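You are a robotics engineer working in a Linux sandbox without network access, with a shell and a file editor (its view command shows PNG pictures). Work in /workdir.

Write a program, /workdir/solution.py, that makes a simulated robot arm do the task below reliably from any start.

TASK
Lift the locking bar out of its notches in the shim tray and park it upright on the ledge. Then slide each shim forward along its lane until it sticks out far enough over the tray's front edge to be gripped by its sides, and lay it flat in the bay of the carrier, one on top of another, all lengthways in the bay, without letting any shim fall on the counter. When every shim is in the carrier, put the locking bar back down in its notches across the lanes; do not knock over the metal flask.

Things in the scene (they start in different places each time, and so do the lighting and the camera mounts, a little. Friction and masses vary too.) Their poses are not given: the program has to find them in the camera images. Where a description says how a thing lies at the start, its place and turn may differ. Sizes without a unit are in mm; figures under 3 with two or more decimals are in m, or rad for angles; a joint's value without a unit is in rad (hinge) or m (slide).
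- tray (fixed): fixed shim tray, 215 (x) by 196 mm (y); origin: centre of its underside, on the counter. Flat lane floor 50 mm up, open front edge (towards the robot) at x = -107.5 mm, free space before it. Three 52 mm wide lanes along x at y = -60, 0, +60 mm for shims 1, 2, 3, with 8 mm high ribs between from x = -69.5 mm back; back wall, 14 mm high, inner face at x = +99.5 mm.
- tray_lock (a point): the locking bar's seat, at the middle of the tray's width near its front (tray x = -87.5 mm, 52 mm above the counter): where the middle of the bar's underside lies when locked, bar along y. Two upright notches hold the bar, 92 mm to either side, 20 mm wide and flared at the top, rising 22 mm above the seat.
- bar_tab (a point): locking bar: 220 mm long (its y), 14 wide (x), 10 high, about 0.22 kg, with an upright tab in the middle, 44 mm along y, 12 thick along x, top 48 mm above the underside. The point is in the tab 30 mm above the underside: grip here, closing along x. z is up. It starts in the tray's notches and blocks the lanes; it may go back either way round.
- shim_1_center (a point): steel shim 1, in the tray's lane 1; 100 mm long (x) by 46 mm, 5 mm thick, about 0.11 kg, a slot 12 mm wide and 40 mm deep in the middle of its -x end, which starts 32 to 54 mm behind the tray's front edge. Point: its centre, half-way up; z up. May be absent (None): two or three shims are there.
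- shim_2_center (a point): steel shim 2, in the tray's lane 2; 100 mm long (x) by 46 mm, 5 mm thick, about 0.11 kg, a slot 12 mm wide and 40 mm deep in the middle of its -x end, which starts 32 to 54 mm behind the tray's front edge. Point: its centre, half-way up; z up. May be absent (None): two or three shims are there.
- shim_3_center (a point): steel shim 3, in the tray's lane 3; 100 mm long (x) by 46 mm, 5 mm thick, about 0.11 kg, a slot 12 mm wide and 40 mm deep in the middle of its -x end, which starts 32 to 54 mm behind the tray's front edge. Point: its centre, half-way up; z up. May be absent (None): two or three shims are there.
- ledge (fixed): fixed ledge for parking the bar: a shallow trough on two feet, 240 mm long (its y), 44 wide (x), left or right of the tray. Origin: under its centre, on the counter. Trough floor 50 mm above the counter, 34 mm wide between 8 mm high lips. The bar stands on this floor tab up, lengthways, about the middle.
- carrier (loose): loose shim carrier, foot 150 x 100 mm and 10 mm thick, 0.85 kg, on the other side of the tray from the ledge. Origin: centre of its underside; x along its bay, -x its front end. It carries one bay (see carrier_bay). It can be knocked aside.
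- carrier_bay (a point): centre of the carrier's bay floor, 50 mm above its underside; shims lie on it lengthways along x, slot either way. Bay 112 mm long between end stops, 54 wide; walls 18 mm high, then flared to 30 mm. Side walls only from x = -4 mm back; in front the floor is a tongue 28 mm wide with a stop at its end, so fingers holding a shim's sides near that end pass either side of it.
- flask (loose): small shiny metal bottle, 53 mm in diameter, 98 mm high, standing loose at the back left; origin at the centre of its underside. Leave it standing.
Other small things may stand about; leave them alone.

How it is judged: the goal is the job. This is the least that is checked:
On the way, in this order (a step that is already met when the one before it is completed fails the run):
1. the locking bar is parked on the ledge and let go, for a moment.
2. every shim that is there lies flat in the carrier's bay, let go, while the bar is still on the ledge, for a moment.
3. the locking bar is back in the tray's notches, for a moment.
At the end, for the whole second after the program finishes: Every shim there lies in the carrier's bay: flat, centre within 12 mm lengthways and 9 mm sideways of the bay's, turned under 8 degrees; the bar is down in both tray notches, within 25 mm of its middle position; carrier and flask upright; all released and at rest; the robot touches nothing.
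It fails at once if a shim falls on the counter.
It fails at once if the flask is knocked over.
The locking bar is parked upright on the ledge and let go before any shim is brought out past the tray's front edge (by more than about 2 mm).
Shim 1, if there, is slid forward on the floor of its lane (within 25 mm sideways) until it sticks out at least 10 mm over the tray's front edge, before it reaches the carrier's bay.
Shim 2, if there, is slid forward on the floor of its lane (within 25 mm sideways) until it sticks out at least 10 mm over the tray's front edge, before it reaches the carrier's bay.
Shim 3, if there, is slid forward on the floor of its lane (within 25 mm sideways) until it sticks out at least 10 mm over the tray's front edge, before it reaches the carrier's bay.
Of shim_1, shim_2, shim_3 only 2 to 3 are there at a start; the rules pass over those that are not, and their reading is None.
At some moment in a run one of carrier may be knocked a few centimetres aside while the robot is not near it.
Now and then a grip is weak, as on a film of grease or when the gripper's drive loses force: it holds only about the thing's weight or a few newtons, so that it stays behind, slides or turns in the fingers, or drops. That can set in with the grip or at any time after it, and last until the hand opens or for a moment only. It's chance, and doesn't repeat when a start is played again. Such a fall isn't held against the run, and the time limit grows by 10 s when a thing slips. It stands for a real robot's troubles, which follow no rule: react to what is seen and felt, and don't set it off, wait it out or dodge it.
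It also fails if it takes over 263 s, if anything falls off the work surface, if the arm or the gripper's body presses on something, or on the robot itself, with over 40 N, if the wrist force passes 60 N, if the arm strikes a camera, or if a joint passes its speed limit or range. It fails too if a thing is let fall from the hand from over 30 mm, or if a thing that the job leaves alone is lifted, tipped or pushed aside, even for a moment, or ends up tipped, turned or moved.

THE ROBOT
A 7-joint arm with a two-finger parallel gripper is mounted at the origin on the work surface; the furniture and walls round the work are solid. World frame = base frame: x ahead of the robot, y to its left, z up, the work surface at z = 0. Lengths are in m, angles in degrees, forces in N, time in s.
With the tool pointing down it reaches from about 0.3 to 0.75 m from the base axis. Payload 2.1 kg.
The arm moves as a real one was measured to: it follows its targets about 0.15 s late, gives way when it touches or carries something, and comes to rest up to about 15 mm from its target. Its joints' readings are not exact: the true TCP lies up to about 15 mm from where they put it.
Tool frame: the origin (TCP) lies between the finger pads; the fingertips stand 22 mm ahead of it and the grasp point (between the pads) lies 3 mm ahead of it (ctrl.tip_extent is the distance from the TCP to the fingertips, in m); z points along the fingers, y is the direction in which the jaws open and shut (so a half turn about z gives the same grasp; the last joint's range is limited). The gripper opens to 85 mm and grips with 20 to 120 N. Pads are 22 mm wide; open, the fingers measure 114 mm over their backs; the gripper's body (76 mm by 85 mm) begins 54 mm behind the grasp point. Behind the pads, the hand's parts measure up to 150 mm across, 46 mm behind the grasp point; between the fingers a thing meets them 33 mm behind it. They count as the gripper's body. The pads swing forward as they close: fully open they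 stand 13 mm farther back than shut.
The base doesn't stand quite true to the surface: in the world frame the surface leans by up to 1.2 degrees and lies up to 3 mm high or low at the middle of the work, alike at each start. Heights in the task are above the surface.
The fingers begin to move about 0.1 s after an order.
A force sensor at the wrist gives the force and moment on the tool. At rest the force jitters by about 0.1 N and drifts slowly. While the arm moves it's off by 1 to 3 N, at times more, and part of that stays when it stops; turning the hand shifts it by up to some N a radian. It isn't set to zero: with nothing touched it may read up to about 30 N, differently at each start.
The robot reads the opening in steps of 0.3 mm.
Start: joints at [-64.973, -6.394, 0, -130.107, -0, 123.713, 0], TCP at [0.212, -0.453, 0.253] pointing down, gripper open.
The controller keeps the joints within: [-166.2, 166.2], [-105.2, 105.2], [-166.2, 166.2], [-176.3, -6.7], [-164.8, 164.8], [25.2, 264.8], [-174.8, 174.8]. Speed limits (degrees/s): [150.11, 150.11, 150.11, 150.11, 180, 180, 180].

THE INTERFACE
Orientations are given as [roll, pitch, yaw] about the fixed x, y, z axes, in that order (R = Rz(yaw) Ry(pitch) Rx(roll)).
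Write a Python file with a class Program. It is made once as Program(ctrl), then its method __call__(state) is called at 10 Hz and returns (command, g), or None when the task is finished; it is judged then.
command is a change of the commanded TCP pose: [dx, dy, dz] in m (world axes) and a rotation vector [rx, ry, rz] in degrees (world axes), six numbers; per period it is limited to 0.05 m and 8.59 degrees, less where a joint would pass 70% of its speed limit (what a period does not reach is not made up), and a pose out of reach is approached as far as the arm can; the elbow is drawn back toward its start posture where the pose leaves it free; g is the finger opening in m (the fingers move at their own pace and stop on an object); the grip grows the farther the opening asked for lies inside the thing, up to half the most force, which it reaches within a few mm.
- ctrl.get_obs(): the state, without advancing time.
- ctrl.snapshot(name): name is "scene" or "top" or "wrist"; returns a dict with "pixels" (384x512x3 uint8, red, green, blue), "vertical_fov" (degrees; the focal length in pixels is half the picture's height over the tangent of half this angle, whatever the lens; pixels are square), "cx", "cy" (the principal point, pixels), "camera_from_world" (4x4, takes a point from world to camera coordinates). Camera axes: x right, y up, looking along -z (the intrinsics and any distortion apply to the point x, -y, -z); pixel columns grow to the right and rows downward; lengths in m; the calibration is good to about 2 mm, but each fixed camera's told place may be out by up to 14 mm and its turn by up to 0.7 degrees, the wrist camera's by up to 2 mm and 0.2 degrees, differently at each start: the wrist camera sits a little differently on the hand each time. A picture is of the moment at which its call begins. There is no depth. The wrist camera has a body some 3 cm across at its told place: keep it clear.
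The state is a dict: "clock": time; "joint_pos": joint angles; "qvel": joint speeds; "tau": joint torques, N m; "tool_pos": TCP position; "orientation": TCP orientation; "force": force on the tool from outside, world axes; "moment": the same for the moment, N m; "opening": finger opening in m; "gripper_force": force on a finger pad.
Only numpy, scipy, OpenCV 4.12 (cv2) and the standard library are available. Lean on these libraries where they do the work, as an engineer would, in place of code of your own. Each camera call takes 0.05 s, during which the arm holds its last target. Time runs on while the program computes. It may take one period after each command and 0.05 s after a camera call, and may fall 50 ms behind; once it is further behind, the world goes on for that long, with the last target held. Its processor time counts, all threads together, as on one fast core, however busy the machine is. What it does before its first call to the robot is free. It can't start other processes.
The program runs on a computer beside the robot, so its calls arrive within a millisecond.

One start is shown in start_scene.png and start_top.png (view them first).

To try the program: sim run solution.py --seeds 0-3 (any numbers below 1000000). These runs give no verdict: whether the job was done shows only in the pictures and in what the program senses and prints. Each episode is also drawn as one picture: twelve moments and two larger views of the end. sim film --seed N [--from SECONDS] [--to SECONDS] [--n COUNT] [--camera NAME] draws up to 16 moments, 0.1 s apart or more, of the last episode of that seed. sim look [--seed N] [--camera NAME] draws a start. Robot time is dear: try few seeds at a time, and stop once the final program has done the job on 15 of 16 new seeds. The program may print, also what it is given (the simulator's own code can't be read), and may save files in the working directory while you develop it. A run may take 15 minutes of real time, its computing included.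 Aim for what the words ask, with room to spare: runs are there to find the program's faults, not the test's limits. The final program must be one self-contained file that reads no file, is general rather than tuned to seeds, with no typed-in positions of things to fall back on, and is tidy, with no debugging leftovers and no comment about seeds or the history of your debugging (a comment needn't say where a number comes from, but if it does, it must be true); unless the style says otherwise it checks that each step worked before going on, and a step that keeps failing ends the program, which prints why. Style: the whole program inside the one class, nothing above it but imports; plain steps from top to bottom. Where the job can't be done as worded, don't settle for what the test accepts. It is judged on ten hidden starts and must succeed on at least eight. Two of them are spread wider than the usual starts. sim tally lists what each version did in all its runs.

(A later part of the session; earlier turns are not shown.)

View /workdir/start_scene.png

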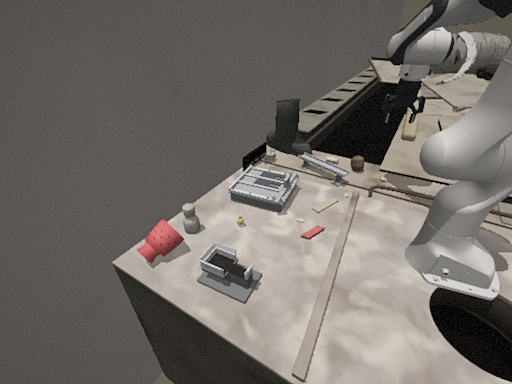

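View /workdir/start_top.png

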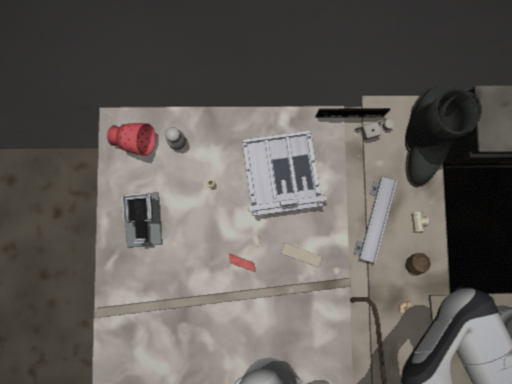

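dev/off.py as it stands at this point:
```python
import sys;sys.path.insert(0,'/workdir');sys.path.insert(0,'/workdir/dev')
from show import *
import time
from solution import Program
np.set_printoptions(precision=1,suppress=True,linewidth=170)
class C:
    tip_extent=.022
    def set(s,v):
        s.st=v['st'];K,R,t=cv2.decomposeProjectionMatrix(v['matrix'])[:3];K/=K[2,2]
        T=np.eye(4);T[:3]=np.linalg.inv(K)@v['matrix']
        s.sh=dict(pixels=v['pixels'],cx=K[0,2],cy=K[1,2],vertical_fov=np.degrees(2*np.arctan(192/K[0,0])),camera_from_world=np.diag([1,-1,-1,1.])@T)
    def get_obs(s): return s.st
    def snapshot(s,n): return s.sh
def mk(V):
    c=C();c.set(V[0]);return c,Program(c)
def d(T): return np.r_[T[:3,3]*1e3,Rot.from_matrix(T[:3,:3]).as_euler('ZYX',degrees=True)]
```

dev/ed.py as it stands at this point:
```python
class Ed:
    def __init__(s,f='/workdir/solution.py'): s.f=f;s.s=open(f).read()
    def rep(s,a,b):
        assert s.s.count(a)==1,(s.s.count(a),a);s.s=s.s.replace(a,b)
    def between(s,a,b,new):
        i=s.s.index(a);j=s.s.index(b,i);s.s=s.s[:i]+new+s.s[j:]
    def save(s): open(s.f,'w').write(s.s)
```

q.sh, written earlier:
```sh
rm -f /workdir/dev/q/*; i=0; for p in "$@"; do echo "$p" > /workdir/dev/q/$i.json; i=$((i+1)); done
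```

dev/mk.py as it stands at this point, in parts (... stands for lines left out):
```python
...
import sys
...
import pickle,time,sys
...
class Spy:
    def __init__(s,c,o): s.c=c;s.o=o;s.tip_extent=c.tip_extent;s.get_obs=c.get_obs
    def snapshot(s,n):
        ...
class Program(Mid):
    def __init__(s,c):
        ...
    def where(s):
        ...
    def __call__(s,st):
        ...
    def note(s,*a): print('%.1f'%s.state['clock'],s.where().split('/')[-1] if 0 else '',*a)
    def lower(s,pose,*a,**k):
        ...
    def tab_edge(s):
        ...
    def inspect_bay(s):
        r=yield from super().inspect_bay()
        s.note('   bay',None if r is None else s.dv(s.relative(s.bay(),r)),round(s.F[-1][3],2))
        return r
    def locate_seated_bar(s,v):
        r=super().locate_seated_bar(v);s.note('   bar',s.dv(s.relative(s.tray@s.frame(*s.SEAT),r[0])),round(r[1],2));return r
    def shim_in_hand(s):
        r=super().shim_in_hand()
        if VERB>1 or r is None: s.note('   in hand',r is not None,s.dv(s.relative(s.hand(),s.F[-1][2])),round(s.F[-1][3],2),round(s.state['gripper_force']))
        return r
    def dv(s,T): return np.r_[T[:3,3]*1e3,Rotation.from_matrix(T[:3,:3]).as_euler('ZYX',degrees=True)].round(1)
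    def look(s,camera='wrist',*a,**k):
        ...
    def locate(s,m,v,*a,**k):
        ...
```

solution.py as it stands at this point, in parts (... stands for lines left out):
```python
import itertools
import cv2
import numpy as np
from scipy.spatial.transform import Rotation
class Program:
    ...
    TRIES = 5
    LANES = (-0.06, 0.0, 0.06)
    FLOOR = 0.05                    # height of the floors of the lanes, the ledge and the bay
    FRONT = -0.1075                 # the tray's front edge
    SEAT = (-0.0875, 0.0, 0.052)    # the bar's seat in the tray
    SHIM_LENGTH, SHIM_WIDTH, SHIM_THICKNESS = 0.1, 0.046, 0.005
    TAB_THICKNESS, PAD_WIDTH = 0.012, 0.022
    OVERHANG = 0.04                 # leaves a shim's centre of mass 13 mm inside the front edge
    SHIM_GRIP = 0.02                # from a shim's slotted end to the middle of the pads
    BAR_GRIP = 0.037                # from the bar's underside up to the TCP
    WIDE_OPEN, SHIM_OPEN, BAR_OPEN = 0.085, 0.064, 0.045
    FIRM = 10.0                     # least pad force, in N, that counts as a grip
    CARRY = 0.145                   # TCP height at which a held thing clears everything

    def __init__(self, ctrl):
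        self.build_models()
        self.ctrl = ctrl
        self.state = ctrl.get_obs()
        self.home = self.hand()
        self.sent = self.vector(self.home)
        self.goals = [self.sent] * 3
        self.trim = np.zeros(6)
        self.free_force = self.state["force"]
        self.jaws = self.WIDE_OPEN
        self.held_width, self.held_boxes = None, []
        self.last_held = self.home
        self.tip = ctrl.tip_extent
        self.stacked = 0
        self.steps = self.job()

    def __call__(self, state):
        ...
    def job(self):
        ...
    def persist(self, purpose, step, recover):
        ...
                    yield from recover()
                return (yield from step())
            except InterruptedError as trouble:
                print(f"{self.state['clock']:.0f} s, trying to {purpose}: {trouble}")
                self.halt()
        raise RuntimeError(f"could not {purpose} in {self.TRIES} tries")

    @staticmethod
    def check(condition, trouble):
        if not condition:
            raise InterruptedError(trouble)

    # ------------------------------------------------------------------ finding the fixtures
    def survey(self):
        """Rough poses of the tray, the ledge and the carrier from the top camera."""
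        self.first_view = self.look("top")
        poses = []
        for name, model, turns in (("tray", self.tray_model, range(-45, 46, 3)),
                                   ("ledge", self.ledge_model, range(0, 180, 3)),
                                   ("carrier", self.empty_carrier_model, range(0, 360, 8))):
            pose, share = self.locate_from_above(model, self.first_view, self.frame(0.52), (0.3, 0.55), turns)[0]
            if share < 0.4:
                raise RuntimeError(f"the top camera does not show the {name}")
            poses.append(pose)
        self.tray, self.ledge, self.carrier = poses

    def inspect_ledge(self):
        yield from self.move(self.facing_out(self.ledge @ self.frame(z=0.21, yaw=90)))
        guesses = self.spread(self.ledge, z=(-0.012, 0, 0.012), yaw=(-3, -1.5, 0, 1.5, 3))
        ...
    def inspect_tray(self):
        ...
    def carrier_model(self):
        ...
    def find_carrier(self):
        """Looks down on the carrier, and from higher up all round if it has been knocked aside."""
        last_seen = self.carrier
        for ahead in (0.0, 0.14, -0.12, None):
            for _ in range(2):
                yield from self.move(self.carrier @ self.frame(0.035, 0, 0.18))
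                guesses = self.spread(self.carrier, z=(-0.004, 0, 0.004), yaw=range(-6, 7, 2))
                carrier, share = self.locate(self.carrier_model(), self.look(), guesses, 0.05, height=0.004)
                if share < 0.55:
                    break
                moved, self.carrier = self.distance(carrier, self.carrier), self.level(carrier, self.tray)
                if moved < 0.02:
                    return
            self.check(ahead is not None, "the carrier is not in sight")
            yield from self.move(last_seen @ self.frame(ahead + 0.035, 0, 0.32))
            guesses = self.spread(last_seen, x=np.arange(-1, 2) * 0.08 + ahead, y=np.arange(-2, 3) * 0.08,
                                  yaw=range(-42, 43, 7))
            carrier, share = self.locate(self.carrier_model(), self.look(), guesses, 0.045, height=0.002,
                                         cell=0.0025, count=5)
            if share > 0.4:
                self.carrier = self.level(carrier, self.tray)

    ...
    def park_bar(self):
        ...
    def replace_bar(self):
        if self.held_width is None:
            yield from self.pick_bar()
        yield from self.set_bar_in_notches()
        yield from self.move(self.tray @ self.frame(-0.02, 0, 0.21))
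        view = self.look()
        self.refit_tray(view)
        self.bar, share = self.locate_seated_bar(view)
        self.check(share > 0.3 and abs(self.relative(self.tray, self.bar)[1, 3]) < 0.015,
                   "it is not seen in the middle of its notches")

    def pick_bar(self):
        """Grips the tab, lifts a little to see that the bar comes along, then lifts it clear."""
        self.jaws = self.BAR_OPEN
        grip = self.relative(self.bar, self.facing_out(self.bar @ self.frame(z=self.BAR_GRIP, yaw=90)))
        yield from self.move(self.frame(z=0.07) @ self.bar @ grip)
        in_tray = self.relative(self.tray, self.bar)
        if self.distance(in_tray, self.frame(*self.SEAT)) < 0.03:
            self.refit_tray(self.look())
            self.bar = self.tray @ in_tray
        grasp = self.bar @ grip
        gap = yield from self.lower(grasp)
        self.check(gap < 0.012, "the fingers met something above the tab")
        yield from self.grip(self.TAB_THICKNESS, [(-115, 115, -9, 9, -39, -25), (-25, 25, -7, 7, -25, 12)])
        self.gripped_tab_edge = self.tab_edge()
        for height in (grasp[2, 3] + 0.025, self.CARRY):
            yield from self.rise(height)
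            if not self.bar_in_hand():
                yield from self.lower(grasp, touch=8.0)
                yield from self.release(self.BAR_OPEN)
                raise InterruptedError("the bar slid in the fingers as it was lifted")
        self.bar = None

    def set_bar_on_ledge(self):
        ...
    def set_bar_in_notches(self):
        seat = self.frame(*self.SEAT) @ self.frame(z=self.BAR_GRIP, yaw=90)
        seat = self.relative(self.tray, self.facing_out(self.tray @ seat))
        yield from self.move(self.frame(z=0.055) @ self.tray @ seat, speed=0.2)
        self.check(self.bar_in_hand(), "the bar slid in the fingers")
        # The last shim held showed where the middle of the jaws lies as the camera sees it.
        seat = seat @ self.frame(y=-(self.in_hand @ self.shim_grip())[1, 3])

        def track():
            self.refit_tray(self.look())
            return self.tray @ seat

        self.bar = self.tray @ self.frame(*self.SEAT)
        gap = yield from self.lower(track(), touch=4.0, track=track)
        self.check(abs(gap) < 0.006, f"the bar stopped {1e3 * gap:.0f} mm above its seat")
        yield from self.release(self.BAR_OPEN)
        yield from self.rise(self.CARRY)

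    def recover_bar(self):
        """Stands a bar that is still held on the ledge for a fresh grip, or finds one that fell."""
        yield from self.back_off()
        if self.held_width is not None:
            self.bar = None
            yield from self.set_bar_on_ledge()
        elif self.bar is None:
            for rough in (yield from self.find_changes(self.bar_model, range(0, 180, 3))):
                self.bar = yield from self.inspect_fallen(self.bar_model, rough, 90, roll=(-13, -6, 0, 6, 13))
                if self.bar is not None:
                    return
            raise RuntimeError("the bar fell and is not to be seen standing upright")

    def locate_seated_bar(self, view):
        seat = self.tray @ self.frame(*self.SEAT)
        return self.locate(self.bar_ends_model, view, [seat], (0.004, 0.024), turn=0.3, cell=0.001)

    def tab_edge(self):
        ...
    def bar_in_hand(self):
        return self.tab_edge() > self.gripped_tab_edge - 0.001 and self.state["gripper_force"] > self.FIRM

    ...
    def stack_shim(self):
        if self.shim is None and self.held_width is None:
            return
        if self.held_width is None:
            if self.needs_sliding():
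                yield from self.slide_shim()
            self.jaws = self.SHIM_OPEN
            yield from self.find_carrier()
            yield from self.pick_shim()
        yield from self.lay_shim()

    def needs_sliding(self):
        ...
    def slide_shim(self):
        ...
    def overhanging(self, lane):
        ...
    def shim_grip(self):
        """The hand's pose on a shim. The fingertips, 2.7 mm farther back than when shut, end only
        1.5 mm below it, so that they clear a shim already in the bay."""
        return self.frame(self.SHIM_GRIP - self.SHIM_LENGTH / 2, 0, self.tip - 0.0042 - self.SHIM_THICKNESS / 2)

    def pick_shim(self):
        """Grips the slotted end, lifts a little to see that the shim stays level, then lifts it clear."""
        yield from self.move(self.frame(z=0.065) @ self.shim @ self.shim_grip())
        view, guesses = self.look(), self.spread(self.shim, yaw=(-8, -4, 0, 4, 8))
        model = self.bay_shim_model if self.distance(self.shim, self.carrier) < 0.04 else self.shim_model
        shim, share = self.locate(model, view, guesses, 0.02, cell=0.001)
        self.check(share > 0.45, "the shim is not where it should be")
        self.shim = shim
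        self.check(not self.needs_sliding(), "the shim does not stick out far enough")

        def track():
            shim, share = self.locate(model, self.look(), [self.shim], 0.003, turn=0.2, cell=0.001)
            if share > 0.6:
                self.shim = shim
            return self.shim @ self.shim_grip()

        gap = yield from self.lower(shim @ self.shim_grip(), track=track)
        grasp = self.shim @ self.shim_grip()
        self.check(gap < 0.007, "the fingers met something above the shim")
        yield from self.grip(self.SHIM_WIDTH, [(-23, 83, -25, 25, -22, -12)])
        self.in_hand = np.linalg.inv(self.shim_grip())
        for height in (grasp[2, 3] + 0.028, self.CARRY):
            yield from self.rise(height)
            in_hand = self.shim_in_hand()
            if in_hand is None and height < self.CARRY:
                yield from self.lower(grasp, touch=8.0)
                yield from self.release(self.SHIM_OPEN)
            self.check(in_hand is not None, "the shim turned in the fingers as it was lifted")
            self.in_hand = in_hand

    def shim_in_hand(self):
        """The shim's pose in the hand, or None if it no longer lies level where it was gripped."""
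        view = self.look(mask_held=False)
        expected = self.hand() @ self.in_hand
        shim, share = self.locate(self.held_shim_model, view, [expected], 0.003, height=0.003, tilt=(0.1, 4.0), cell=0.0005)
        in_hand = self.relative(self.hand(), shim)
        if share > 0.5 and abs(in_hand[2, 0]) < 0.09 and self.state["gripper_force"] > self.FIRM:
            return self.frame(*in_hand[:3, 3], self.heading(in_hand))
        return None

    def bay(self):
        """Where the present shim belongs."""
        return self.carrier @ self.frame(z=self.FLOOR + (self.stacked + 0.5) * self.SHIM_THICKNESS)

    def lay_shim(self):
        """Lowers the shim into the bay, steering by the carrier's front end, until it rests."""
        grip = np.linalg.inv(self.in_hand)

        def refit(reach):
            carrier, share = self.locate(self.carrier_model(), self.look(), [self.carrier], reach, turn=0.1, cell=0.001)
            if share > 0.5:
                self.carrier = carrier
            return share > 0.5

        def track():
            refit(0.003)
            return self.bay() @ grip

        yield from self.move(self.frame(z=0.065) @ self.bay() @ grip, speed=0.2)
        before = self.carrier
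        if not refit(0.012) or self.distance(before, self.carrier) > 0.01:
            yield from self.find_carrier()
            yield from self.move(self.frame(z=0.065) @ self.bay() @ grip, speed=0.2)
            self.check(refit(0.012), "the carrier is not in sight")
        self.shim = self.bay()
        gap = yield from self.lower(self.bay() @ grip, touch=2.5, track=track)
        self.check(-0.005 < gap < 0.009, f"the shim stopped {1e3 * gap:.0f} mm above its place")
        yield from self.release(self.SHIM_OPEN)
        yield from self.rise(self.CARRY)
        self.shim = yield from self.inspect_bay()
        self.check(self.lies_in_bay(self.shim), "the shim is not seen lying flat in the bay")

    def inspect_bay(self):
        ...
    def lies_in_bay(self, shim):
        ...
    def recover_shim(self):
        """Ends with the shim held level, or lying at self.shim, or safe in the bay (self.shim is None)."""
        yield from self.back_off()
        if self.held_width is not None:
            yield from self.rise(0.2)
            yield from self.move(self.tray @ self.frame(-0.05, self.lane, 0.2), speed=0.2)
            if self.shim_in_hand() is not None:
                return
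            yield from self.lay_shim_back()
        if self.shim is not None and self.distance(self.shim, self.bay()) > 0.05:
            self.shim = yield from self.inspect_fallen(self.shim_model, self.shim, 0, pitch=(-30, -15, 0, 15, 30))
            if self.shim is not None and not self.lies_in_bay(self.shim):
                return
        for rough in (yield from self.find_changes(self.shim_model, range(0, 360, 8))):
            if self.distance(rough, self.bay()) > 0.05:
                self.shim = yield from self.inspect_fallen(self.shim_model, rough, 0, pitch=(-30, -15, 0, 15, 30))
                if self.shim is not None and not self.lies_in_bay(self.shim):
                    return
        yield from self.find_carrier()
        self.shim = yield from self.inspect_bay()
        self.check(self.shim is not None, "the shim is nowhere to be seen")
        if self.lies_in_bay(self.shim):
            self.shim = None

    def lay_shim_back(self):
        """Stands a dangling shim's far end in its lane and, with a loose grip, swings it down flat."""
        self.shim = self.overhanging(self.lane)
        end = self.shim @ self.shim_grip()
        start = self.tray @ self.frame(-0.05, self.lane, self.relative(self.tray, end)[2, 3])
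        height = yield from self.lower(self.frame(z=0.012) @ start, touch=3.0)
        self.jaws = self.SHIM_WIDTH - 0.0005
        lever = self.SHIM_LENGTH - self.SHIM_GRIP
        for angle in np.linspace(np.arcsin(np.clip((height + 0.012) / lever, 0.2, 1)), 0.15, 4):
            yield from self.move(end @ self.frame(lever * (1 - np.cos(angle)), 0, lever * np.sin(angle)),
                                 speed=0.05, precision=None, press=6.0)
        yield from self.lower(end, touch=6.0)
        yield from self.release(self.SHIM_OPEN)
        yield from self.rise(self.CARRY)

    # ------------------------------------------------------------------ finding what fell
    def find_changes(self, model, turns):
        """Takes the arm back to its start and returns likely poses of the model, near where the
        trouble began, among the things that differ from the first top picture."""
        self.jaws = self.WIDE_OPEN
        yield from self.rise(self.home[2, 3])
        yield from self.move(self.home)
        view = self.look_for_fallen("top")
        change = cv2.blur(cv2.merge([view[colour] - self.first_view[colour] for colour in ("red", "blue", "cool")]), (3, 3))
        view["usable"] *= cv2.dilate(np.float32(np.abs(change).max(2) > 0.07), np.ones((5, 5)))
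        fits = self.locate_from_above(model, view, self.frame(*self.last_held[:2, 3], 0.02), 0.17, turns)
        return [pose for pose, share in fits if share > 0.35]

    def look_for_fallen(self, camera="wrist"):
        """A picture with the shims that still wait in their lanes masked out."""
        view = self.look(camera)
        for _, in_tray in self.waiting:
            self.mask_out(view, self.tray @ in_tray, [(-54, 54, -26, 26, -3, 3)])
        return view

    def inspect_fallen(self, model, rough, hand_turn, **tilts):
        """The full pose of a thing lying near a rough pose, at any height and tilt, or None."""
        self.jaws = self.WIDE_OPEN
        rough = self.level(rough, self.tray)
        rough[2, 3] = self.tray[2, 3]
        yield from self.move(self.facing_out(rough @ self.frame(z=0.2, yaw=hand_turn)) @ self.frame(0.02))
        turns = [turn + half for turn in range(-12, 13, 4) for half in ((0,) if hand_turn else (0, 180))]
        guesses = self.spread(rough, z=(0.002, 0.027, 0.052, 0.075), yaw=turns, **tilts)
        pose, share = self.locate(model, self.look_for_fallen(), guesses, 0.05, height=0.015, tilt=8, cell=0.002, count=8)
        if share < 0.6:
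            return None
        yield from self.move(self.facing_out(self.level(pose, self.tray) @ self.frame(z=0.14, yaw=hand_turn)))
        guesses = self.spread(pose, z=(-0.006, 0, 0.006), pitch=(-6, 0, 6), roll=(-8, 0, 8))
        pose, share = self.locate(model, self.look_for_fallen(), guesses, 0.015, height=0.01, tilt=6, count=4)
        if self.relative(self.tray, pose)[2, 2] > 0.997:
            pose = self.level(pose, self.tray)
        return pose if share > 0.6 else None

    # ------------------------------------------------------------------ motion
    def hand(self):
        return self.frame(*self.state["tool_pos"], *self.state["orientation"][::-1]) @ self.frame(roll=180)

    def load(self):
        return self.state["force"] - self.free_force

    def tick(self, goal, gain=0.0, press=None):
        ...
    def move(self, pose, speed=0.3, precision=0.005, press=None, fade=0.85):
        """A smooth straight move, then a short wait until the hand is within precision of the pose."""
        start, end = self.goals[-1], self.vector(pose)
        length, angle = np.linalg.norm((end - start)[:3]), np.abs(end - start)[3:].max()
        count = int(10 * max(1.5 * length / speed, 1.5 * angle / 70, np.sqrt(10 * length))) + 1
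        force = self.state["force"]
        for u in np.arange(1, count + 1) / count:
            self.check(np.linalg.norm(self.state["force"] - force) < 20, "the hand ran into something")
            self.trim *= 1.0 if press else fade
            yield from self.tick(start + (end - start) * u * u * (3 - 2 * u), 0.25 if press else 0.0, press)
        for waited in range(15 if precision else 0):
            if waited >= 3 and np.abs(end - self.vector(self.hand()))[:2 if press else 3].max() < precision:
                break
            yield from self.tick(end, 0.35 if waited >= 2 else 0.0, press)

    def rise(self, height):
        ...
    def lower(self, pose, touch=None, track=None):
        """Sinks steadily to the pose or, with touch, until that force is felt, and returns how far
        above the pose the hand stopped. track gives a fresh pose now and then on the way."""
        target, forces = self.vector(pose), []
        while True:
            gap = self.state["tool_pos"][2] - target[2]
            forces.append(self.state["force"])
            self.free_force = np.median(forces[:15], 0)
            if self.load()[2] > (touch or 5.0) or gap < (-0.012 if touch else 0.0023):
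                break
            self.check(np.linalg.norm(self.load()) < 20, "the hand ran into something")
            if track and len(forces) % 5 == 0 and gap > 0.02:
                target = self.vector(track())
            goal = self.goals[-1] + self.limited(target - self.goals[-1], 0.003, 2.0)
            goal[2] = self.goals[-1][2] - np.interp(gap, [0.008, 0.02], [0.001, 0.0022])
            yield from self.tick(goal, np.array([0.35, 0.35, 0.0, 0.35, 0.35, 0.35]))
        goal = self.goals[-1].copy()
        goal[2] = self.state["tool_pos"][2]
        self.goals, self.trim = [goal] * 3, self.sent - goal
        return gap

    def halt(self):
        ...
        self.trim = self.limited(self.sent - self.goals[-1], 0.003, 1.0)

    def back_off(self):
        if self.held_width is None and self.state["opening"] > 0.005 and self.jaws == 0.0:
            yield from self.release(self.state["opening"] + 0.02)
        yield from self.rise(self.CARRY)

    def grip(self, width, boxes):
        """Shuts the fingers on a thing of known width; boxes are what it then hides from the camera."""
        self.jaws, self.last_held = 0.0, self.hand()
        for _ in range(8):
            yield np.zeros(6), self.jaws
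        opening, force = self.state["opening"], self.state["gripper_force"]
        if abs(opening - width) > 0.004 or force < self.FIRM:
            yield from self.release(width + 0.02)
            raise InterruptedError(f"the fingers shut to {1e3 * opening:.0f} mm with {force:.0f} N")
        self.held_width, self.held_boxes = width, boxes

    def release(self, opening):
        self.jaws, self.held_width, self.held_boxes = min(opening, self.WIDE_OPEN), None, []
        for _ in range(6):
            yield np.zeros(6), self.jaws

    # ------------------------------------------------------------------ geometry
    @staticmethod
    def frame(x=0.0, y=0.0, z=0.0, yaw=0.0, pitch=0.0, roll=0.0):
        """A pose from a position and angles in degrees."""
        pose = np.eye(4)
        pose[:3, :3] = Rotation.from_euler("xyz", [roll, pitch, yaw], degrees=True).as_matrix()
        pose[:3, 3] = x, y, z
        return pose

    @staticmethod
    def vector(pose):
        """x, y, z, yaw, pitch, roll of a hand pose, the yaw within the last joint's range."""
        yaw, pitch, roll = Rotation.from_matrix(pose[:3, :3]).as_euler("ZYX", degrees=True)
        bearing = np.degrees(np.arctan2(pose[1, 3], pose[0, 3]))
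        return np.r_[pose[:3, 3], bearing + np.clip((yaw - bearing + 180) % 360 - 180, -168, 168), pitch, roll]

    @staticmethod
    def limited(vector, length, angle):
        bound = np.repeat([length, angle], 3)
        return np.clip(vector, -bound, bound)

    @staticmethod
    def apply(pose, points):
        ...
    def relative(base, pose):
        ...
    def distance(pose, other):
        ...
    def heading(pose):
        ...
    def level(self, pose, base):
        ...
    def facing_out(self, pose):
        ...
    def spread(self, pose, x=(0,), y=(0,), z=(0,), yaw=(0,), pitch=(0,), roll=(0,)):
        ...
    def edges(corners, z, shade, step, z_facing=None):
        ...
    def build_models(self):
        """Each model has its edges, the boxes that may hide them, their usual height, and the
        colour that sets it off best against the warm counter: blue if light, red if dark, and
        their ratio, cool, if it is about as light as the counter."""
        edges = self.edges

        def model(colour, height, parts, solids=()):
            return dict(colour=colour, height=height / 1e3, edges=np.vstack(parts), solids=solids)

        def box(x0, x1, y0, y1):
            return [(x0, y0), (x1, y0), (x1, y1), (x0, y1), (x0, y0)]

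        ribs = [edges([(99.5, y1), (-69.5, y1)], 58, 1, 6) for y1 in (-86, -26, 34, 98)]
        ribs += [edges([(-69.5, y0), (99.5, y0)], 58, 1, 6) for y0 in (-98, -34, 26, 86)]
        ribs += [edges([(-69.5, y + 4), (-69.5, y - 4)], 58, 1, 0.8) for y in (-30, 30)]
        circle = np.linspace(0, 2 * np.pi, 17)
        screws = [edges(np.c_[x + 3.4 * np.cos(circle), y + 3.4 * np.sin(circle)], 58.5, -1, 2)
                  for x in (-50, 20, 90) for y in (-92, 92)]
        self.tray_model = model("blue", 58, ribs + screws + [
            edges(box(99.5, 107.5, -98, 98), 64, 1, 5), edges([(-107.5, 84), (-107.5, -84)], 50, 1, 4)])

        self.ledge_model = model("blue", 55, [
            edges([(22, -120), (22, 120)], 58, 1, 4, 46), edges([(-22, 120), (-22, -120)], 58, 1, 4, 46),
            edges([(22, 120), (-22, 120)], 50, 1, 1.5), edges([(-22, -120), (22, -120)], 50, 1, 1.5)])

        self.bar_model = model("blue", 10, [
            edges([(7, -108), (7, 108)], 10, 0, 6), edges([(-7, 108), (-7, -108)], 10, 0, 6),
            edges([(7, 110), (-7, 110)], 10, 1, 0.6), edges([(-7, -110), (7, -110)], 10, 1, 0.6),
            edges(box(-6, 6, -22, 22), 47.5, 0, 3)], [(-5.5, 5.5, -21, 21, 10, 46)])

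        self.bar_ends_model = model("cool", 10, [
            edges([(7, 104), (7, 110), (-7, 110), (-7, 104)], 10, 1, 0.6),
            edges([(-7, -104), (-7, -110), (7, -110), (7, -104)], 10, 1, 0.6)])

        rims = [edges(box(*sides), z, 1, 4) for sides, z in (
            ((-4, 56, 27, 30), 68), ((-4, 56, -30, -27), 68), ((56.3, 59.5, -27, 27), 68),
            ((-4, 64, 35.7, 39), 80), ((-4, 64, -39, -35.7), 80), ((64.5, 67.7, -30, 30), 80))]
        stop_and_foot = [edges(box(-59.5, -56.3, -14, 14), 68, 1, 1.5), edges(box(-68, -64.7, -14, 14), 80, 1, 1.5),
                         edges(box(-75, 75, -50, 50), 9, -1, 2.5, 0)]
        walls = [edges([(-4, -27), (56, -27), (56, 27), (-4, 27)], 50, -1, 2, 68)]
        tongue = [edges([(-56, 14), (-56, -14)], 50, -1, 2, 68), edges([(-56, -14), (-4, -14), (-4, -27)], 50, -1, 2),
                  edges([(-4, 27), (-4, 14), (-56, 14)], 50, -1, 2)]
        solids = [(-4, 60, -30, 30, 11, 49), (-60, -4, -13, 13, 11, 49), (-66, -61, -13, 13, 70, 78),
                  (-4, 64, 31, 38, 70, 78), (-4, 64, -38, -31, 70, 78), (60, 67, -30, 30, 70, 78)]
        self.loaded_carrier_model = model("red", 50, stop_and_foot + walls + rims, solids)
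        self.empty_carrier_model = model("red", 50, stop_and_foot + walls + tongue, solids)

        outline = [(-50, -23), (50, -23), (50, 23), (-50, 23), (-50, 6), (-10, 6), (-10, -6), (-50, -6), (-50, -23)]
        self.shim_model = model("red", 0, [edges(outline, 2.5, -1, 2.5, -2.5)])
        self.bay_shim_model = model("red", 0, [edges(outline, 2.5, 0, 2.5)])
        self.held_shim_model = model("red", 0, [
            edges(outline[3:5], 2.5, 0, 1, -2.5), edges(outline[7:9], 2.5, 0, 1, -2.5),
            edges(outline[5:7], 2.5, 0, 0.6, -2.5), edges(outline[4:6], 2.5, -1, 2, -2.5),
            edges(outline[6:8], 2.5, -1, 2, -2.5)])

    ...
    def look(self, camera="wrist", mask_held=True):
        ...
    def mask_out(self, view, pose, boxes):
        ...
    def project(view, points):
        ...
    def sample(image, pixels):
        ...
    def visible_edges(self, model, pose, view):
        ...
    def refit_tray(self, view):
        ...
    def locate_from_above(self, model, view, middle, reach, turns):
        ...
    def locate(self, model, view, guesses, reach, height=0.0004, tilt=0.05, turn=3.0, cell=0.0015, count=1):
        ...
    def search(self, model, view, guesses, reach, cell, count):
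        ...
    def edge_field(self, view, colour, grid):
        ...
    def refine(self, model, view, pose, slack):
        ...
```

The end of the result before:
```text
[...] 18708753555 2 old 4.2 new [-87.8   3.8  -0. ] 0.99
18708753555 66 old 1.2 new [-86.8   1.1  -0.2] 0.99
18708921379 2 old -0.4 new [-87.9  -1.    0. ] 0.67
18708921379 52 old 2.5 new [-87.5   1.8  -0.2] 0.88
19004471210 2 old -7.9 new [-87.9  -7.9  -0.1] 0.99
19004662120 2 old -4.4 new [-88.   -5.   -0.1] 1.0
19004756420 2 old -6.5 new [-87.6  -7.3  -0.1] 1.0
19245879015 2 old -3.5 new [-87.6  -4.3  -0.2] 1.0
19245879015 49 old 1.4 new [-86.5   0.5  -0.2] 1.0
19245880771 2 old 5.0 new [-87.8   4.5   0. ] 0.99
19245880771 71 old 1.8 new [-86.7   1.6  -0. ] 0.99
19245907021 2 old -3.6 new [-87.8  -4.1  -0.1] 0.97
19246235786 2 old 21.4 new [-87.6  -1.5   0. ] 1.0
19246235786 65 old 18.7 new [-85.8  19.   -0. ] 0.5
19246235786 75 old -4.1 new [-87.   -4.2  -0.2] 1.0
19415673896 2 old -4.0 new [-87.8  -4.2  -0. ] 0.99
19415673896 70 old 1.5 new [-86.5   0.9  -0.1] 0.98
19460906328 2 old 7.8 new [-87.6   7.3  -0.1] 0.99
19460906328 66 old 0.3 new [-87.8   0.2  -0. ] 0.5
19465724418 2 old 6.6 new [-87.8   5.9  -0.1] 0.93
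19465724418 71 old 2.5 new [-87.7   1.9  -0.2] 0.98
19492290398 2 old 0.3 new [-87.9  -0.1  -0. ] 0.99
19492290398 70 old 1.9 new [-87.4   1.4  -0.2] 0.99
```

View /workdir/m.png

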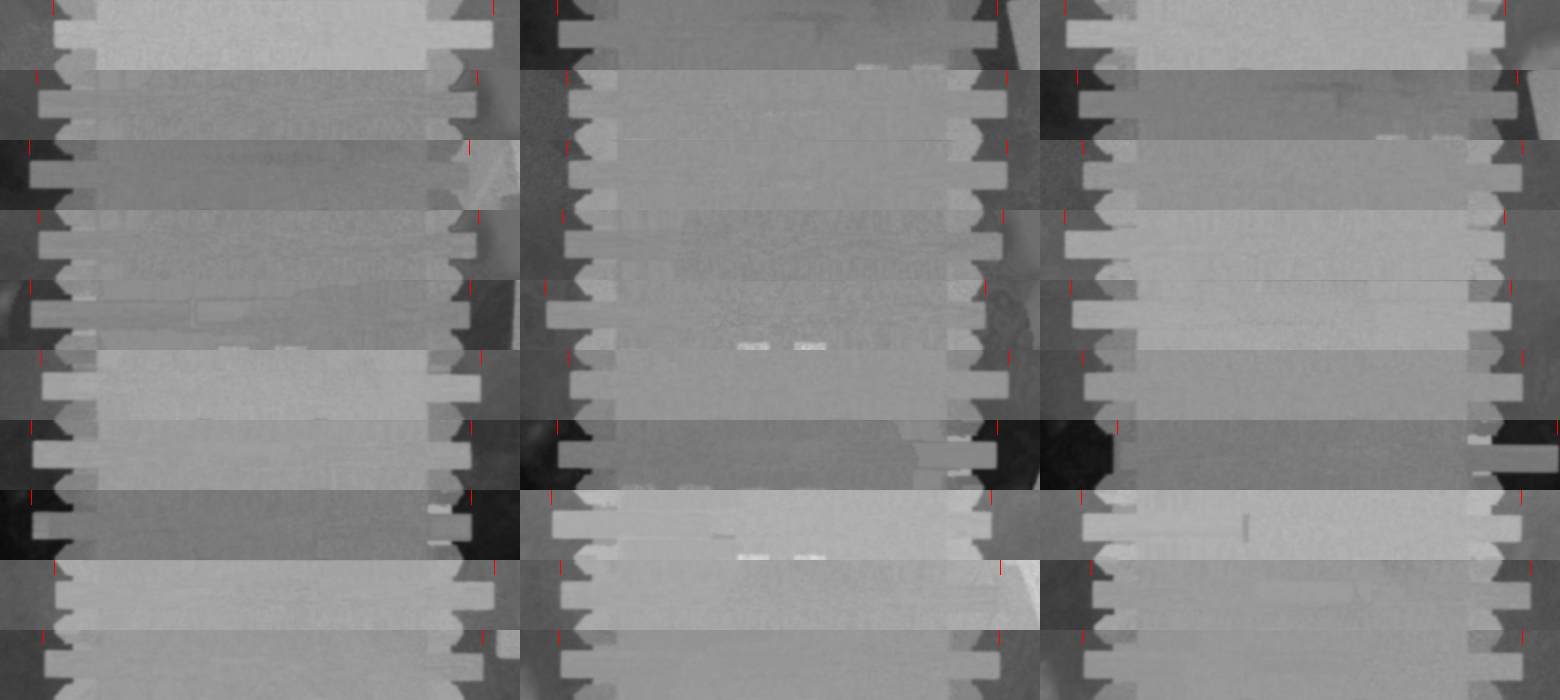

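```bash
cd /workdir/dev; cat > o4.py <<'E'
from off import *
for f in sorted(glob.glob('../data/run_*')):
    L,V,F=pickle.load(open(f,'rb'));c,P=mk(V);s=f[-15:-4]
    for col in('blue','cool'):
        P.ledge_model['colour']=col;c.set(V[0]);v=P.look('top')
        r=P.locate_from_above(P.ledge_model,v,P.frame(.52),(.3,.55),range(0,180,3));P.ledge=r[0][0]
        c.set(V[1]);g=P.spread(P.ledge, z=(-0.012, 0, 0.012), yaw=(-3, -1.5, 0, 1.5, 3))
        p,sh=P.locate(P.ledge_model,P.look(),g,.05,height=.01,tilt=.3)
        s+=' | %s %s %.2f'%(np.round([x[1]*100 for x in r]),d(p)[:4],sh)
    dips=[round(l['clock'],1) for a,l in zip(L,L[1:]) if a['gripper_force']>50 and l['gripper_force']<50 and l['jaws']==0 and a['jaws']==0 and not l['where'].endswith('grip')]
    print(s,dips)
E
python3 o4.py
```

```text
17513595490 | [100.  62.  62.] [ 488.3 -287.4    4.8   86.6] 0.89 | [90. 90. 90.] [ 488.1 -287.4    5.8   86.6] 0.82 []
17796340395 | [96. 61. 61.] [ 465.4 -317.5    3.9   98.4] 0.70 | [90. 90. 46.] [ 465.  -316.6    4.9   98.4] 0.86 [81.1]
17796341087 | [98. 61. 61.] [ 441.2 -294.     1.8   81.5] 0.85 | [90. 90. 90.] [ 440.9 -294.     3.    81.5] 0.86 []
17796388225 | [97. 62. 42.] [ 460.  -295.4    4.    93.4] 0.84 | [90. 83. 40.] [ 459.9 -295.4    5.2   93.4] 0.75 []
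17796631447 | [100.  62.  62.] [ 462.2 -298.1    2.1  105.1] 0.95 | [87. 87. 49.] [ 460.4 -298.4    5.4  105.1] 0.84 [106.3]
18708585828 | [96. 61. 61.] [ 465.5 -317.5    3.9   98.3] 0.74 | [90. 90. 46.] [ 465.  -316.6    5.    98.4] 0.85 []
18708753555 | [100.  62.  62.] [ 462.1 -298.1    2.3  105.1] 0.95 | [87. 87. 49.] [ 460.4 -298.4    5.4  105.2] 0.84 []
18708921379 | [97. 62. 42.] [ 460.  -295.4    4.    93.4] 0.84 | [90. 83. 40.] [ 459.9 -295.4    5.2   93.4] 0.75 []
19004471210 | [99. 61. 61.] [ 463.4 -291.1    4.7   99.8] 0.89 | [89. 44. 38.] [ 463.2 -291.1    6.    99.7] 0.83 [42.1, 91.9]
19004662120 | [99. 65. 43.] [ 479.5 -307.5    2.2  105.2] 0.77 | [90. 90. 46.] [ 479.3 -307.3    3.2  105.3] 0.85 [47.8]
19004756420 | [97. 61. 46.] [ 478.1 -288.9    4.4   74.7] 0.75 | [89. 69. 46.] [ 477.9 -288.8    5.5   74.8] 0.84 [14.3, 58.7]
19245879015 | [100.  62.  62.] [ 463.1 -294.1    4.5   79.1] 0.77 | [89. 79. 52.] [ 463.  -294.1    5.5   79.1] 0.84 []
19245880771 | [100.  63.  57.] [ 458.9 -303.7    3.    94.7] 0.95 | [88. 46. 37.] [ 458.6 -303.8    3.8   94.7] 0.87 []
19245907021 | [91. 62. 34.] [ 454.5 -317.     2.9   80. ] 0.88 | [92. 92. 45.] [ 454.2 -316.7    4.2   80. ] 0.87 []
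19246235786 | [100.  61.  61.] [ 456.7 -310.9    4.4   79.5] 0.90 | [99. 99. 51.] [ 456.5 -311.     5.4   79.5] 0.88 []
19415673896 | [100.  61.  61.] [ 469.2 -292.9    4.6  105.3] 0.79 | [89. 89. 52.] [ 468.9 -292.2    5.9  105.6] 0.85 []
19460906328 | [98. 61. 41.] [ 470.1 -308.7    5.1   84.3] 0.84 | [89. 87. 44.] [ 470.  -308.5    6.1   84.4] 0.85 []
19465724418 | [97. 62. 51.] [ 484.3 -326.9    4.2   75.2] 0.88 | [90. 46. 45.] [ 484.1 -326.4    6.2   75.1] 0.85 [45.3]
19492290398 | [99. 63. 63.] [ 451.3 -303.7    5.    84.5] 0.92 | [89. 89. 89.] [ 451.1 -303.4    6.5   84.4] 0.85 []
```

```bash
cd /workdir; python3 - <<'E'
import sys;sys.path.insert(0,'dev')
from ed import Ed
e=Ed()
e.rep('TRIES = 5','TRIES = 7')
e.rep('0.085, 0.064, 0.045','0.085, 0.058, 0.045')
e.rep('''            self.check(ahead is not None, "the carrier is not in sight")
''','''            if ahead is None:
                raise RuntimeError("the carrier is no longer anywhere near where it stood")
''')
e.rep('y=np.arange(-2, 3) * 0.08','y=np.arange(-3, 4) * 0.08')
# reach clamp
e.between('    @staticmethod\n    def vector','    @staticmethod\n    def limited','''    @staticmethod
    def vector(pose):
        """x, y, z, yaw, pitch, roll of a hand pose, the yaw within a half turn of the arm's bearing."""
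        yaw, pitch, roll = Rotation.from_matrix(pose[:3, :3]).as_euler("ZYX", degrees=True)
        bearing = np.degrees(np.arctan2(pose[1, 3], pose[0, 3]))
        return np.r_[pose[:3, 3], bearing + (yaw - bearing + 180) % 360 - 180, pitch, roll]

    def reachable(self, pose):
        """The pose's vector, brought within the arm's reach and the last joint's range."""
        goal = self.vector(pose)
        bearing = np.degrees(np.arctan2(goal[1], goal[0]))
        goal[:2] *= min(1.0, (0.81 - 0.3 * goal[2]) / np.hypot(*goal[:2]))
        goal[3] = np.clip(goal[3], bearing - 165, bearing + 165)
        return goal

''')
e.rep('start, end = self.goals[-1], self.vector(pose)','start, end = self.goals[-1], self.reachable(pose)')
e.rep('target, forces = self.vector(pose), []','target, forces = self.reachable(pose), []')
e.rep('target = self.vector(track())','target = self.reachable(track())')
# grip
e.between('    def grip(self','    def release','''    def grip(self, width, boxes):
        """Shuts the fingers on a thing of known width; boxes are what it then hides from the camera."""
        self.jaws, self.last_held, openings = 0.0, self.hand(), []
        while len(openings) < 3 or (openings[-2] - openings[-1] > 0.001 and len(openings) < 15):
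            yield np.zeros(6), self.jaws
            openings.append(self.state["opening"])
        if abs(openings[-1] - width) > 0.004:
            yield from self.release(width + 0.02)
            raise InterruptedError(f"the fingers shut to {1e3 * openings[-1]:.0f} mm, not {1e3 * width:.0f}")
        self.held_width, self.held_boxes = width, boxes

    def firm(self):
        return self.state["gripper_force"] > self.FIRM

''')
e.rep(' - 0.001 and self.state["gripper_force"] > self.FIRM',' - 0.001 and self.firm()')
e.rep(' and self.state["gripper_force"] > self.FIRM:\n            return self.frame',':\n            return self.frame')
e.rep('"the bar slid in the fingers as it was lifted"','"the grip on the bar was weak, so it was put down again"')
e.between('''            in_hand = self.shim_in_hand()
''','    def shim_in_hand','''            in_hand = self.shim_in_hand()
            if in_hand is not None and self.firm():
                self.in_hand = in_hand
                continue
            self.check(in_hand is not None or height < self.CARRY, "the shim turned in the fingers")
            yield from self.lower(grasp, touch=4.0)
            yield from self.release(self.SHIM_OPEN)
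            self.shim_set_down = True
            raise InterruptedError("the grip on the shim was weak, so it was put down again")

''')
e.rep('''            self.jaws = self.SHIM_OPEN
            yield from self.find_carrier()
''','''                self.jaws = self.SHIM_OPEN
                yield from self.find_carrier()
''')
e.rep('''        yield from self.move(self.frame(z=0.065) @ self.shim @ self.shim_grip())
''','''        self.jaws, self.shim_set_down = self.SHIM_OPEN, False
        yield from self.move(self.frame(z=0.065) @ self.shim @ self.shim_grip())
''')
e.rep('self.stacked = 0\n','self.stacked, self.shim_set_down = 0, False\n')
e.between('''            if self.shim_in_hand() is not None:
''','    def lay_shim_back','''            if self.shim_in_hand() is not None and self.firm():
                yield from self.find_carrier()
                return
            yield from self.lay_shim_back()
        if self.shim_set_down:
            return
        if self.shim is not None and self.distance(self.shim, self.last_held) < 0.07 < self.distance(self.shim, self.bay()):
            _, self.shim = yield from self.inspect_fallen([self.shim_model], self.shim)
            if self.shim is not None:
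                return
        for rough in (yield from self.find_changes([self.shim_model])):
            if self.distance(rough, self.bay()) > 0.05:
                _, self.shim = yield from self.inspect_fallen([self.shim_model], rough)
                if self.shim is not None and not self.lies_in_bay(self.shim):
                    return
        yield from self.find_carrier()
        self.shim = yield from self.inspect_bay()
        self.check(self.shim is not None, "the shim is nowhere to be seen")
        if self.lies_in_bay(self.shim):
            self.shim = None

''')
e.between('        def refit(reach):','        self.shim = self.bay()\n','''        def refit(reach, turn):
            """Follows the carrier by a little, and tells whether a little was enough."""
            carrier, share = self.locate(self.carrier_model(), self.look(), [self.carrier], reach, turn=turn, cell=0.001)
            change = self.relative(self.carrier, carrier)
            found = share > 0.5 and np.linalg.norm(change[:2, 3]) < 0.01 and abs(self.heading(change)) < 1.5
            if found:
                self.carrier = carrier
            return found

        def track():
            refit(0.003, 0.1)
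            return self.bay() @ grip

        yield from self.move(self.frame(z=0.065) @ self.bay() @ grip, speed=0.2)
        if not refit(0.012, 2.0):
            yield from self.find_carrier()
            yield from self.move(self.frame(z=0.065) @ self.bay() @ grip, speed=0.2)
            self.check(refit(0.012, 2.0), "the carrier is not in sight")
''')
e.rep('-0.005 < gap < 0.009','-0.005 < gap < 0.0105')
# bar
e.between('''        seat = self.frame(*self.SEAT) @ self.frame(z=self.BAR_GRIP, yaw=90)''','''        yield from self.move(self.frame(z=0.055) @ self.tray @ seat''','''        place = self.frame(*self.SEAT)
        carrier = self.relative(self.tray @ place, self.carrier)
        side = np.sign(carrier[1, 3])
        if self.distance(carrier, self.frame(y=0.11 * side)) < 0.11:    # keep the bar's end clear of it
            place = place @ self.frame(y=-0.009 * side)
        seat = self.relative(self.tray, self.facing_out(self.tray @ place @ self.frame(z=self.BAR_GRIP, yaw=90)))
''')
e.rep('self.bar = self.tray @ self.frame(*self.SEAT)\n        gap','self.bar = self.tray @ place\n        gap')
e.rep('[1, 3]) < 0.015','[1, 3]) < 0.016')
e.between('            for rough in (yield from self.find_changes(self.bar_model','    def locate_seated_bar','''            postures = [self.standing_bar_model, self.toppled_bar_model]
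            for rough in (yield from self.find_changes(postures)):
                model, pose = yield from self.inspect_fallen(postures, rough)
                if model is self.toppled_bar_model:
                    return (yield from self.stand_bar_up(pose))
                if model is self.standing_bar_model:
                    self.bar = pose
                    return
            raise RuntimeError("the bar fell and is not to be seen")

    def stand_bar_up(self, toppled):
        """Grips a toppled bar by its tab's ends and, turning it upright, stands it on the ledge.
        The hand leans 30 degrees one way at the counter and so 60 the other way at the ledge."""
        self.jaws = 0.064
        grasp = toppled @ self.frame(0.03, 0, 0.006, pitch=30) @ self.frame(z=0.019)
        grip = self.relative(toppled, self.facing_out(grasp))
        yield from self.move(self.frame(z=0.12) @ toppled @ grip)
        yield from self.move(self.frame(z=0.05) @ toppled @ grip, speed=0.1)
        gap = yield from self.lower(toppled @ grip, touch=2.5)
        self.check(gap < 0.008, "the fingers met something above the toppled bar")
        yield from self.grip(0.044, [])
        yield from self.rise(0.17)
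        ways = [self.ledge @ self.frame(z=self.FLOOR, yaw=yaw) for yaw in (0, 180)]
        standing = max(ways, key=lambda way: way[:2, 0] @ (way - self.tray)[:2, 3])
        target = standing @ self.frame(0.007, pitch=-90) @ grip
        yield from self.move(self.frame(z=0.07) @ target, speed=0.15)
        yield from self.lower(target, touch=4.0)
        yield from self.release(0.064)
        self.bar = standing
        yield from self.rise(0.19)

''')
e.between('    def find_changes','    def look_for_fallen','''    def find_changes(self, models):
        """Takes the arm back to its start and returns likely poses of the models, near where the
        thing was last held, among what differs from the first top picture."""
        self.jaws = self.WIDE_OPEN
        yield from self.rise(self.home[2, 3])
        yield from self.move(self.home)
        view = self.look_for_fallen("top")
        change = cv2.merge([view[colour] - self.first_view[colour] for colour in ("red", "blue", "cool")])
        changed = np.abs(cv2.blur(change, (3, 3))).max(2) > 0.07
        view["usable"] *= cv2.dilate(changed.astype(np.float32), np.ones((5, 5)))
        middle = self.frame(*self.last_held[:2, 3], 0.02)
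        fits = [fit for model in models for fit in self.locate_from_above(model, view, middle, 0.17, range(0, 360, 4))]
        return [pose for pose, share in sorted(fits, key=lambda fit: -fit[1])[:3] if share > 0.35]

''')
e.between('    def inspect_fallen','    # ------------------------------------------------------------------ motion','''    def inspect_fallen(self, models, rough):
        """Which of the models lies near a rough pose, at any height and slope, and its pose."""
        self.jaws = self.WIDE_OPEN
        rough = self.level(rough, self.tray)
        rough[2, 3] = self.tray[2, 3]
        if models[0] is self.shim_model:
            lengthways, slopes = self.frame(), dict(pitch=(-30, -15, 0, 15, 30))
        else:
            lengthways, slopes = self.frame(yaw=90), dict(roll=(-13, 0, 13))
        yield from self.move(self.facing_out(self.frame(z=0.2) @ rough @ lengthways) @ self.frame(0.02))
        view = self.look_for_fallen()
        turns = [turn + half for turn in range(-9, 10, 3) for half in (0, 180)]
        guesses = self.spread(rough, z=(0.002, 0.027, 0.052, 0.075), yaw=turns, **slopes)
        fits = [(*self.locate(model, view, guesses, 0.05, height=0.015, tilt=8, cell=0.002, count=8), model)
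                for model in models]
        pose, share, model = max(fits, key=lambda fit: fit[1])
        if share < 0.55:
            return None, None
        yield from self.move(self.facing_out(self.frame(z=0.15) @ self.level(pose, self.tray) @ lengthways))
        guesses = self.spread(pose, z=(-0.006, 0, 0.006), pitch=(-6, 0, 6), roll=(-8, 0, 8))
        tilt = 6 if model is self.shim_model else (6, 0.5)
        pose, share = self.locate(model, self.look_for_fallen(), guesses, 0.015, height=0.01, tilt=tilt, count=4)
        if model is not self.shim_model:    # a bar is too narrow to show how it leans sideways
            slope = np.degrees(np.arcsin(self.relative(self.tray, pose)[2, 1]))
            pose = self.level(pose, self.tray) @ self.frame(roll=slope)
        return (model, pose) if share > 0.6 else (None, None)

''')
e.between('        self.bar_model = model(','        self.bar_ends_model','''        self.standing_bar_model = model("cool", 10, [edges(box(-7, 7, -110, 110), 10, 1, 3, 0)])
        self.toppled_bar_model = model("cool", 10, [edges(
            [(0, -110), (10, -110), (10, -22), (48, -22), (48, 22), (10, 22), (10, 110), (0, 110), (0, -110)], 13, 1, 3, 0)])
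''')
e.save()
E
sh dev/q.sh "[[1,3.2,2,0.4]]" "[[2,2.2,2.35,0.2],[5,3.0,2,0.4]]" "[[2,0.1,2.3,9],[3,2.9,6,0.4]]" "[[3,2.0,2.25,0.3]]"
VERB=1 python3 dev/mk.py dev/inj.py; time sim run dev/run.py --seeds 3,4,6,13 | grep -v "v2 shim_model .* 0\.[23][0-9]*$"
```

```text
seed 3: ran (144.82 s, 4.58 s of it while the program computed)
  peaks (forces smoothed over 0.04 s; joint_speed as a share of its limit): {'wrist_N': 36.47, 'joint_speed': 0.55}
  printed:
    PLAN [[2, 2.2, 2.35, 0.2], [5, 3.0, 2, 0.4]]
    ID 20021153298
    6.1     bar [-0.4 -1.  -0.1  0.  -0.   0. ] 0.74
    12.5     lowered pick_bar gap 1.6 [-0.23 -0.08 -0.06]
    19.6     lowered set_bar_on_ledge gap 2.3 [ 0.16 -0.22  2.54]
    26.6     lowered slide_shim gap 0.8 [-1.13 -0.02  2.92]
    40.2     lowered pick_shim gap 1.9 [-0.23  0.34 -0.3 ]
    42.8 INJECT [2, 2.2, 2.35, 0.2] persist/stack_shim/lay_shim/move/tick [ 0.45 -0.06  0.14]
           43.7 61.1
           43.7 61.1
    43 s, trying to stack a shim: the fingers lost their hold
    61.8     lowered pick_shim gap 2.0 [-0.02  0.09  0.06]
    62 s, trying to stack a shim: the fingers lost their hold
    78.9     lowered pick_shim gap 2.9 [-2.04 -0.18  5.17]
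    84.9 v34 empty_carrier_model [408.2 376.8  -0.2  12.3   0.2  -1.5] 0.4
    92.2     lowered lay_shim gap 6.1 [-1.16 -0.54  3.03]
    94.7     bay [ 1.4 -2.1  1.3 -1.6 -0.  -0. ] 0.89
    100.3     lowered slide_shim gap 0.9 [-1.53  0.31  5.9 ]
    112.8     lowered pick_shim gap 2.2 [-0.27  0.03 -0.15]
    116.2 INJECT [5, 3.0, 2, 0.4] persist/stack_shim/lay_shim/move/tick [0.39 0.21 0.14]
           43.7 61.1
           43.7 61.1
           45.8 6.5
           45.8 6.5
    121.3     lowered lay_shim gap 3.7 [-1.27 -0.59  2.72]
    123.7     bay [ 1.9 -0.8  0.9  0.2 -0.  -0. ] 0.73
    131.2     lowered pick_bar gap 2.2 [ 0.58 -0.25 -0.09]
    139.6     lowered set_bar_in_notches gap -1.9 [-0.88  0.15  4.66]
    143.3     bar [-0.1  2.5  0.  -0.1 -0.   0. ] 0.78
    Done at 143 s: 2 shims stacked, bar back in its notches
seed 4: ran (136.11 s, 4.46 s of it while the program computed)
  peaks (forces smoothed over 0.04 s; joint_speed as a share of its limit): {'wrist_N': 22.5, 'joint_speed': 0.38}
  printed:
    PLAN [[2, 0.1, 2.3, 9], [3, 2.9, 6, 0.4]]
    ID 20021172573
    6.2     bar [-0.4 -7.4 -0.2 -0.   0.   0. ] 0.99
    12.6     lowered pick_bar gap 1.6 [-0.06  0.15 -0.38]
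    20.2     lowered set_bar_on_ledge gap 2.8 [-0.11  0.46  2.65]
    27.0     lowered slide_shim gap 3.1 [-2.61  0.08  5.53]
    39.6     lowered pick_shim gap 1.8 [ 0.53 -0.   -0.21]
    40.1 INJECT [2, 0.1, 2.3, 9] persist/stack_shim/pick_shim/rise/move/tick [0.46 0.04 0.07]
           43.7 60.5
           43.7 61.1
           46.1 0.3
           46.1 0.0
           46.1 0.0
    40.6 v15 held_shim_model [488.   45.8  75.4  -0.4  -0.8  -1.3] 0.26
    40.6     in hand False [ 27.    2.7 -18.4   0.3   0.2   0. ] 0.26 0
           46.1 0.0
           46.1 0.0
           46.1 0.0
    44.4     lowered pick_shim gap -12.0 [-1.14  0.13  3.84]
    45 s, trying to stack a shim: the grip on the shim was weak, so it was put down again
    46.9 v16 shim_model [467.7  20.9  52.6  -1.   -0.3  -1.3] 0.13
    47 s, trying to stack a shim: the shim is not where it should be
    55.6     lowered pick_shim gap 4.7 [-2.15 -0.11  5.29]
    58.9 INJECT [3, 2.9, 6, 0.4] persist/stack_shim/lay_shim/move/tick [0.37 0.14 0.14]
           43.4 60.8
           43.4 60.8
           49.5 0.0
           49.5 0.0
    60 s, trying to stack a shim: the fingers lost their hold
    77.0     lowered pick_shim gap 2.8 [-2.41 -1.13  5.86]
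    84.8     lowered lay_shim gap 3.1 [-0.84 -0.07  2.71]
    87.2     bay [ 0.8 -0.5  1.5  0.1 -0.   0. ] 0.99
    92.6     lowered slide_shim gap 2.9 [-1.07 -0.2   4.48]
    104.9     lowered pick_shim gap 1.5 [ 0.07  0.07 -0.21]
    112.6     lowered lay_shim gap 5.4 [-0.83 -0.78  2.77]
    115.0     bay [ 0.7 -0.9  3.3 -0.2 -0.  -0. ] 0.98
    122.3     lowered pick_bar gap 2.1 [-0.15  0.04  0.1 ]
    130.9     lowered set_bar_in_notches gap -1.2 [-0.76 -0.11  4.23]
    134.6     bar [ 1.7  1.5 -0.1 -0.1  0.   0. ] 1.0
    Done at 135 s: 2 shims stacked, bar back in its notches
seed 6: ran (57.98 s, 2.23 s of it while the program computed)
  peaks (forces smoothed over 0.04 s; joint_speed as a share of its limit): {'wrist_N': 18.76, 'joint_speed': 0.48}
  printed:
    PLAN [[1, 3.2, 2, 0.4]]
    ID 20020990344
    6.3     bar [-0.4 -7.9 -0.2 -0.1  0.   0. ] 1.0
    12.6     lowered pick_bar gap 1.6 [ 0.26 -0.37  0.17]
    16.4 INJECT [1, 3.2, 2, 0.4] persist/park_bar/set_bar_on_ledge/move/tick [ 0.46 -0.28  0.15]
           11.2 59.0
           11.2 59.0
           13.2 0.0
           13.2 0.0
    17 s, trying to park the bar: the fingers lost their hold
    21.7     lowered pick_bar gap 4.2 [-0.06 -0.93  5.52]
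    23 s, trying to park the bar: the fingers shut to 5 mm, not 12
    28.6     lowered pick_bar gap 3.5 [-0.82 -2.04  5.02]
    30 s, trying to park the bar: the fingers shut to -0 mm, not 12
    35.6     lowered pick_bar gap 4.2 [ 0.34 -0.79  5.78]
    37 s, trying to park the bar: the fingers shut to 5 mm, not 12
    42.1     lowered pick_bar gap 2.2 [-0.22  0.02  0.09]
    43 s, trying to park the bar: the fingers shut to 0 mm, not 12
    48.7     lowered pick_bar gap 2.0 [-0.4   0.12  0.11]
    50 s, trying to park the bar: the fingers shut to 0 mm, not 12
    55.3     lowered pick_bar gap 2.0 [-0.12 -0.11  0.22]
    57 s, trying to park the bar: the fingers shut to 0 mm, not 12
    Stopped at 57 s: could not park the bar in 7 tries
seed 13: ran (137.6 s, 5.0 s of it while the program computed)
  peaks (forces smoothed over 0.04 s; joint_speed as a share of its limit): {'wrist_N': 20.53, 'joint_speed': 0.41}
  printed:
    PLAN [[3, 2.0, 2.25, 0.3]]
    ID 20021398469
    6.4     bar [-0.1  7.3  0.1 -0.1  0.   0. ] 0.98
    12.8     lowered pick_bar gap 1.6 [ 0.03  0.06 -0.28]
    20.5     lowered set_bar_on_ledge gap 1.4 [-0.24  0.38  2.82]
    27.6     lowered slide_shim gap 1.1 [-0.8   0.04  4.33]
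    39.9     lowered pick_shim gap 1.4 [ 0.13 -0.08 -0.35]
    47.9     lowered lay_shim gap 3.2 [-2.36 -1.15  5.29]
    50.4     bay [ 0.9 -1.   0.9 -0.2 -0.   0. ] 0.99
    56.0     lowered slide_shim gap 0.5 [-1.06 -0.25  2.56]
    62.0 v24 loaded_carrier_model [506.1 227.9   0.3  -2.2  -0.2  -1.4] 0.09
    72.3     lowered pick_shim gap 1.7 [-0.13 -0.22  0.2 ]
    74.7 INJECT [3, 2.0, 2.25, 0.3] persist/stack_shim/lay_shim/move/tick [0.47 0.06 0.14]
           43.7 61.1
           43.7 61.1
           46.1 0.5
    75 s, trying to stack a shim: the fingers lost their hold
    95.3     lowered pick_shim gap 2.4 [-3.75  0.33  7.29]
    104.3     lowered lay_shim gap 2.2 [-0.38 -0.15  3.04]
    106.8     bay [ 0.3 -1.1  2.  -1.1 -0.  -0. ] 0.7
    113.2     lowered pick_bar gap 2.1 [ 0.03 -0.03 -0.26]
    117.5     lowered pick_bar gap -3.5 [-0.28  1.54  8.31]
    118 s, trying to put the bar back: the grip on the bar was weak, so it was put down again
    123.8     lowered pick_bar gap 1.6 [ 0.17 -0.11  0.09]
    132.4     lowered set_bar_in_notches gap -1.7 [-0.78  0.6   4.58]
    136.1 v60 bar_ends_model [517.3  -1.6  55.9   1.5  -0.1  -1.4] 0.5
    136.1     bar [ -0.2 -13.8  -0.3   0.    0.    0. ] 0.5
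    Done at 136 s: 2 shims stacked, bar back in its notches
seed 3 drawn, picture: /workdir/pics/film_28_3.png
seed 4 drawn, picture: /workdir/pics/film_28_4.png
seed 6 drawn, picture: /workdir/pics/film_28_6.png
seed 13 drawn, picture: /workdir/pics/film_28_13.png
4 run

real	3m33.718s
user	0m0.032s
sys	0m0.008s
```

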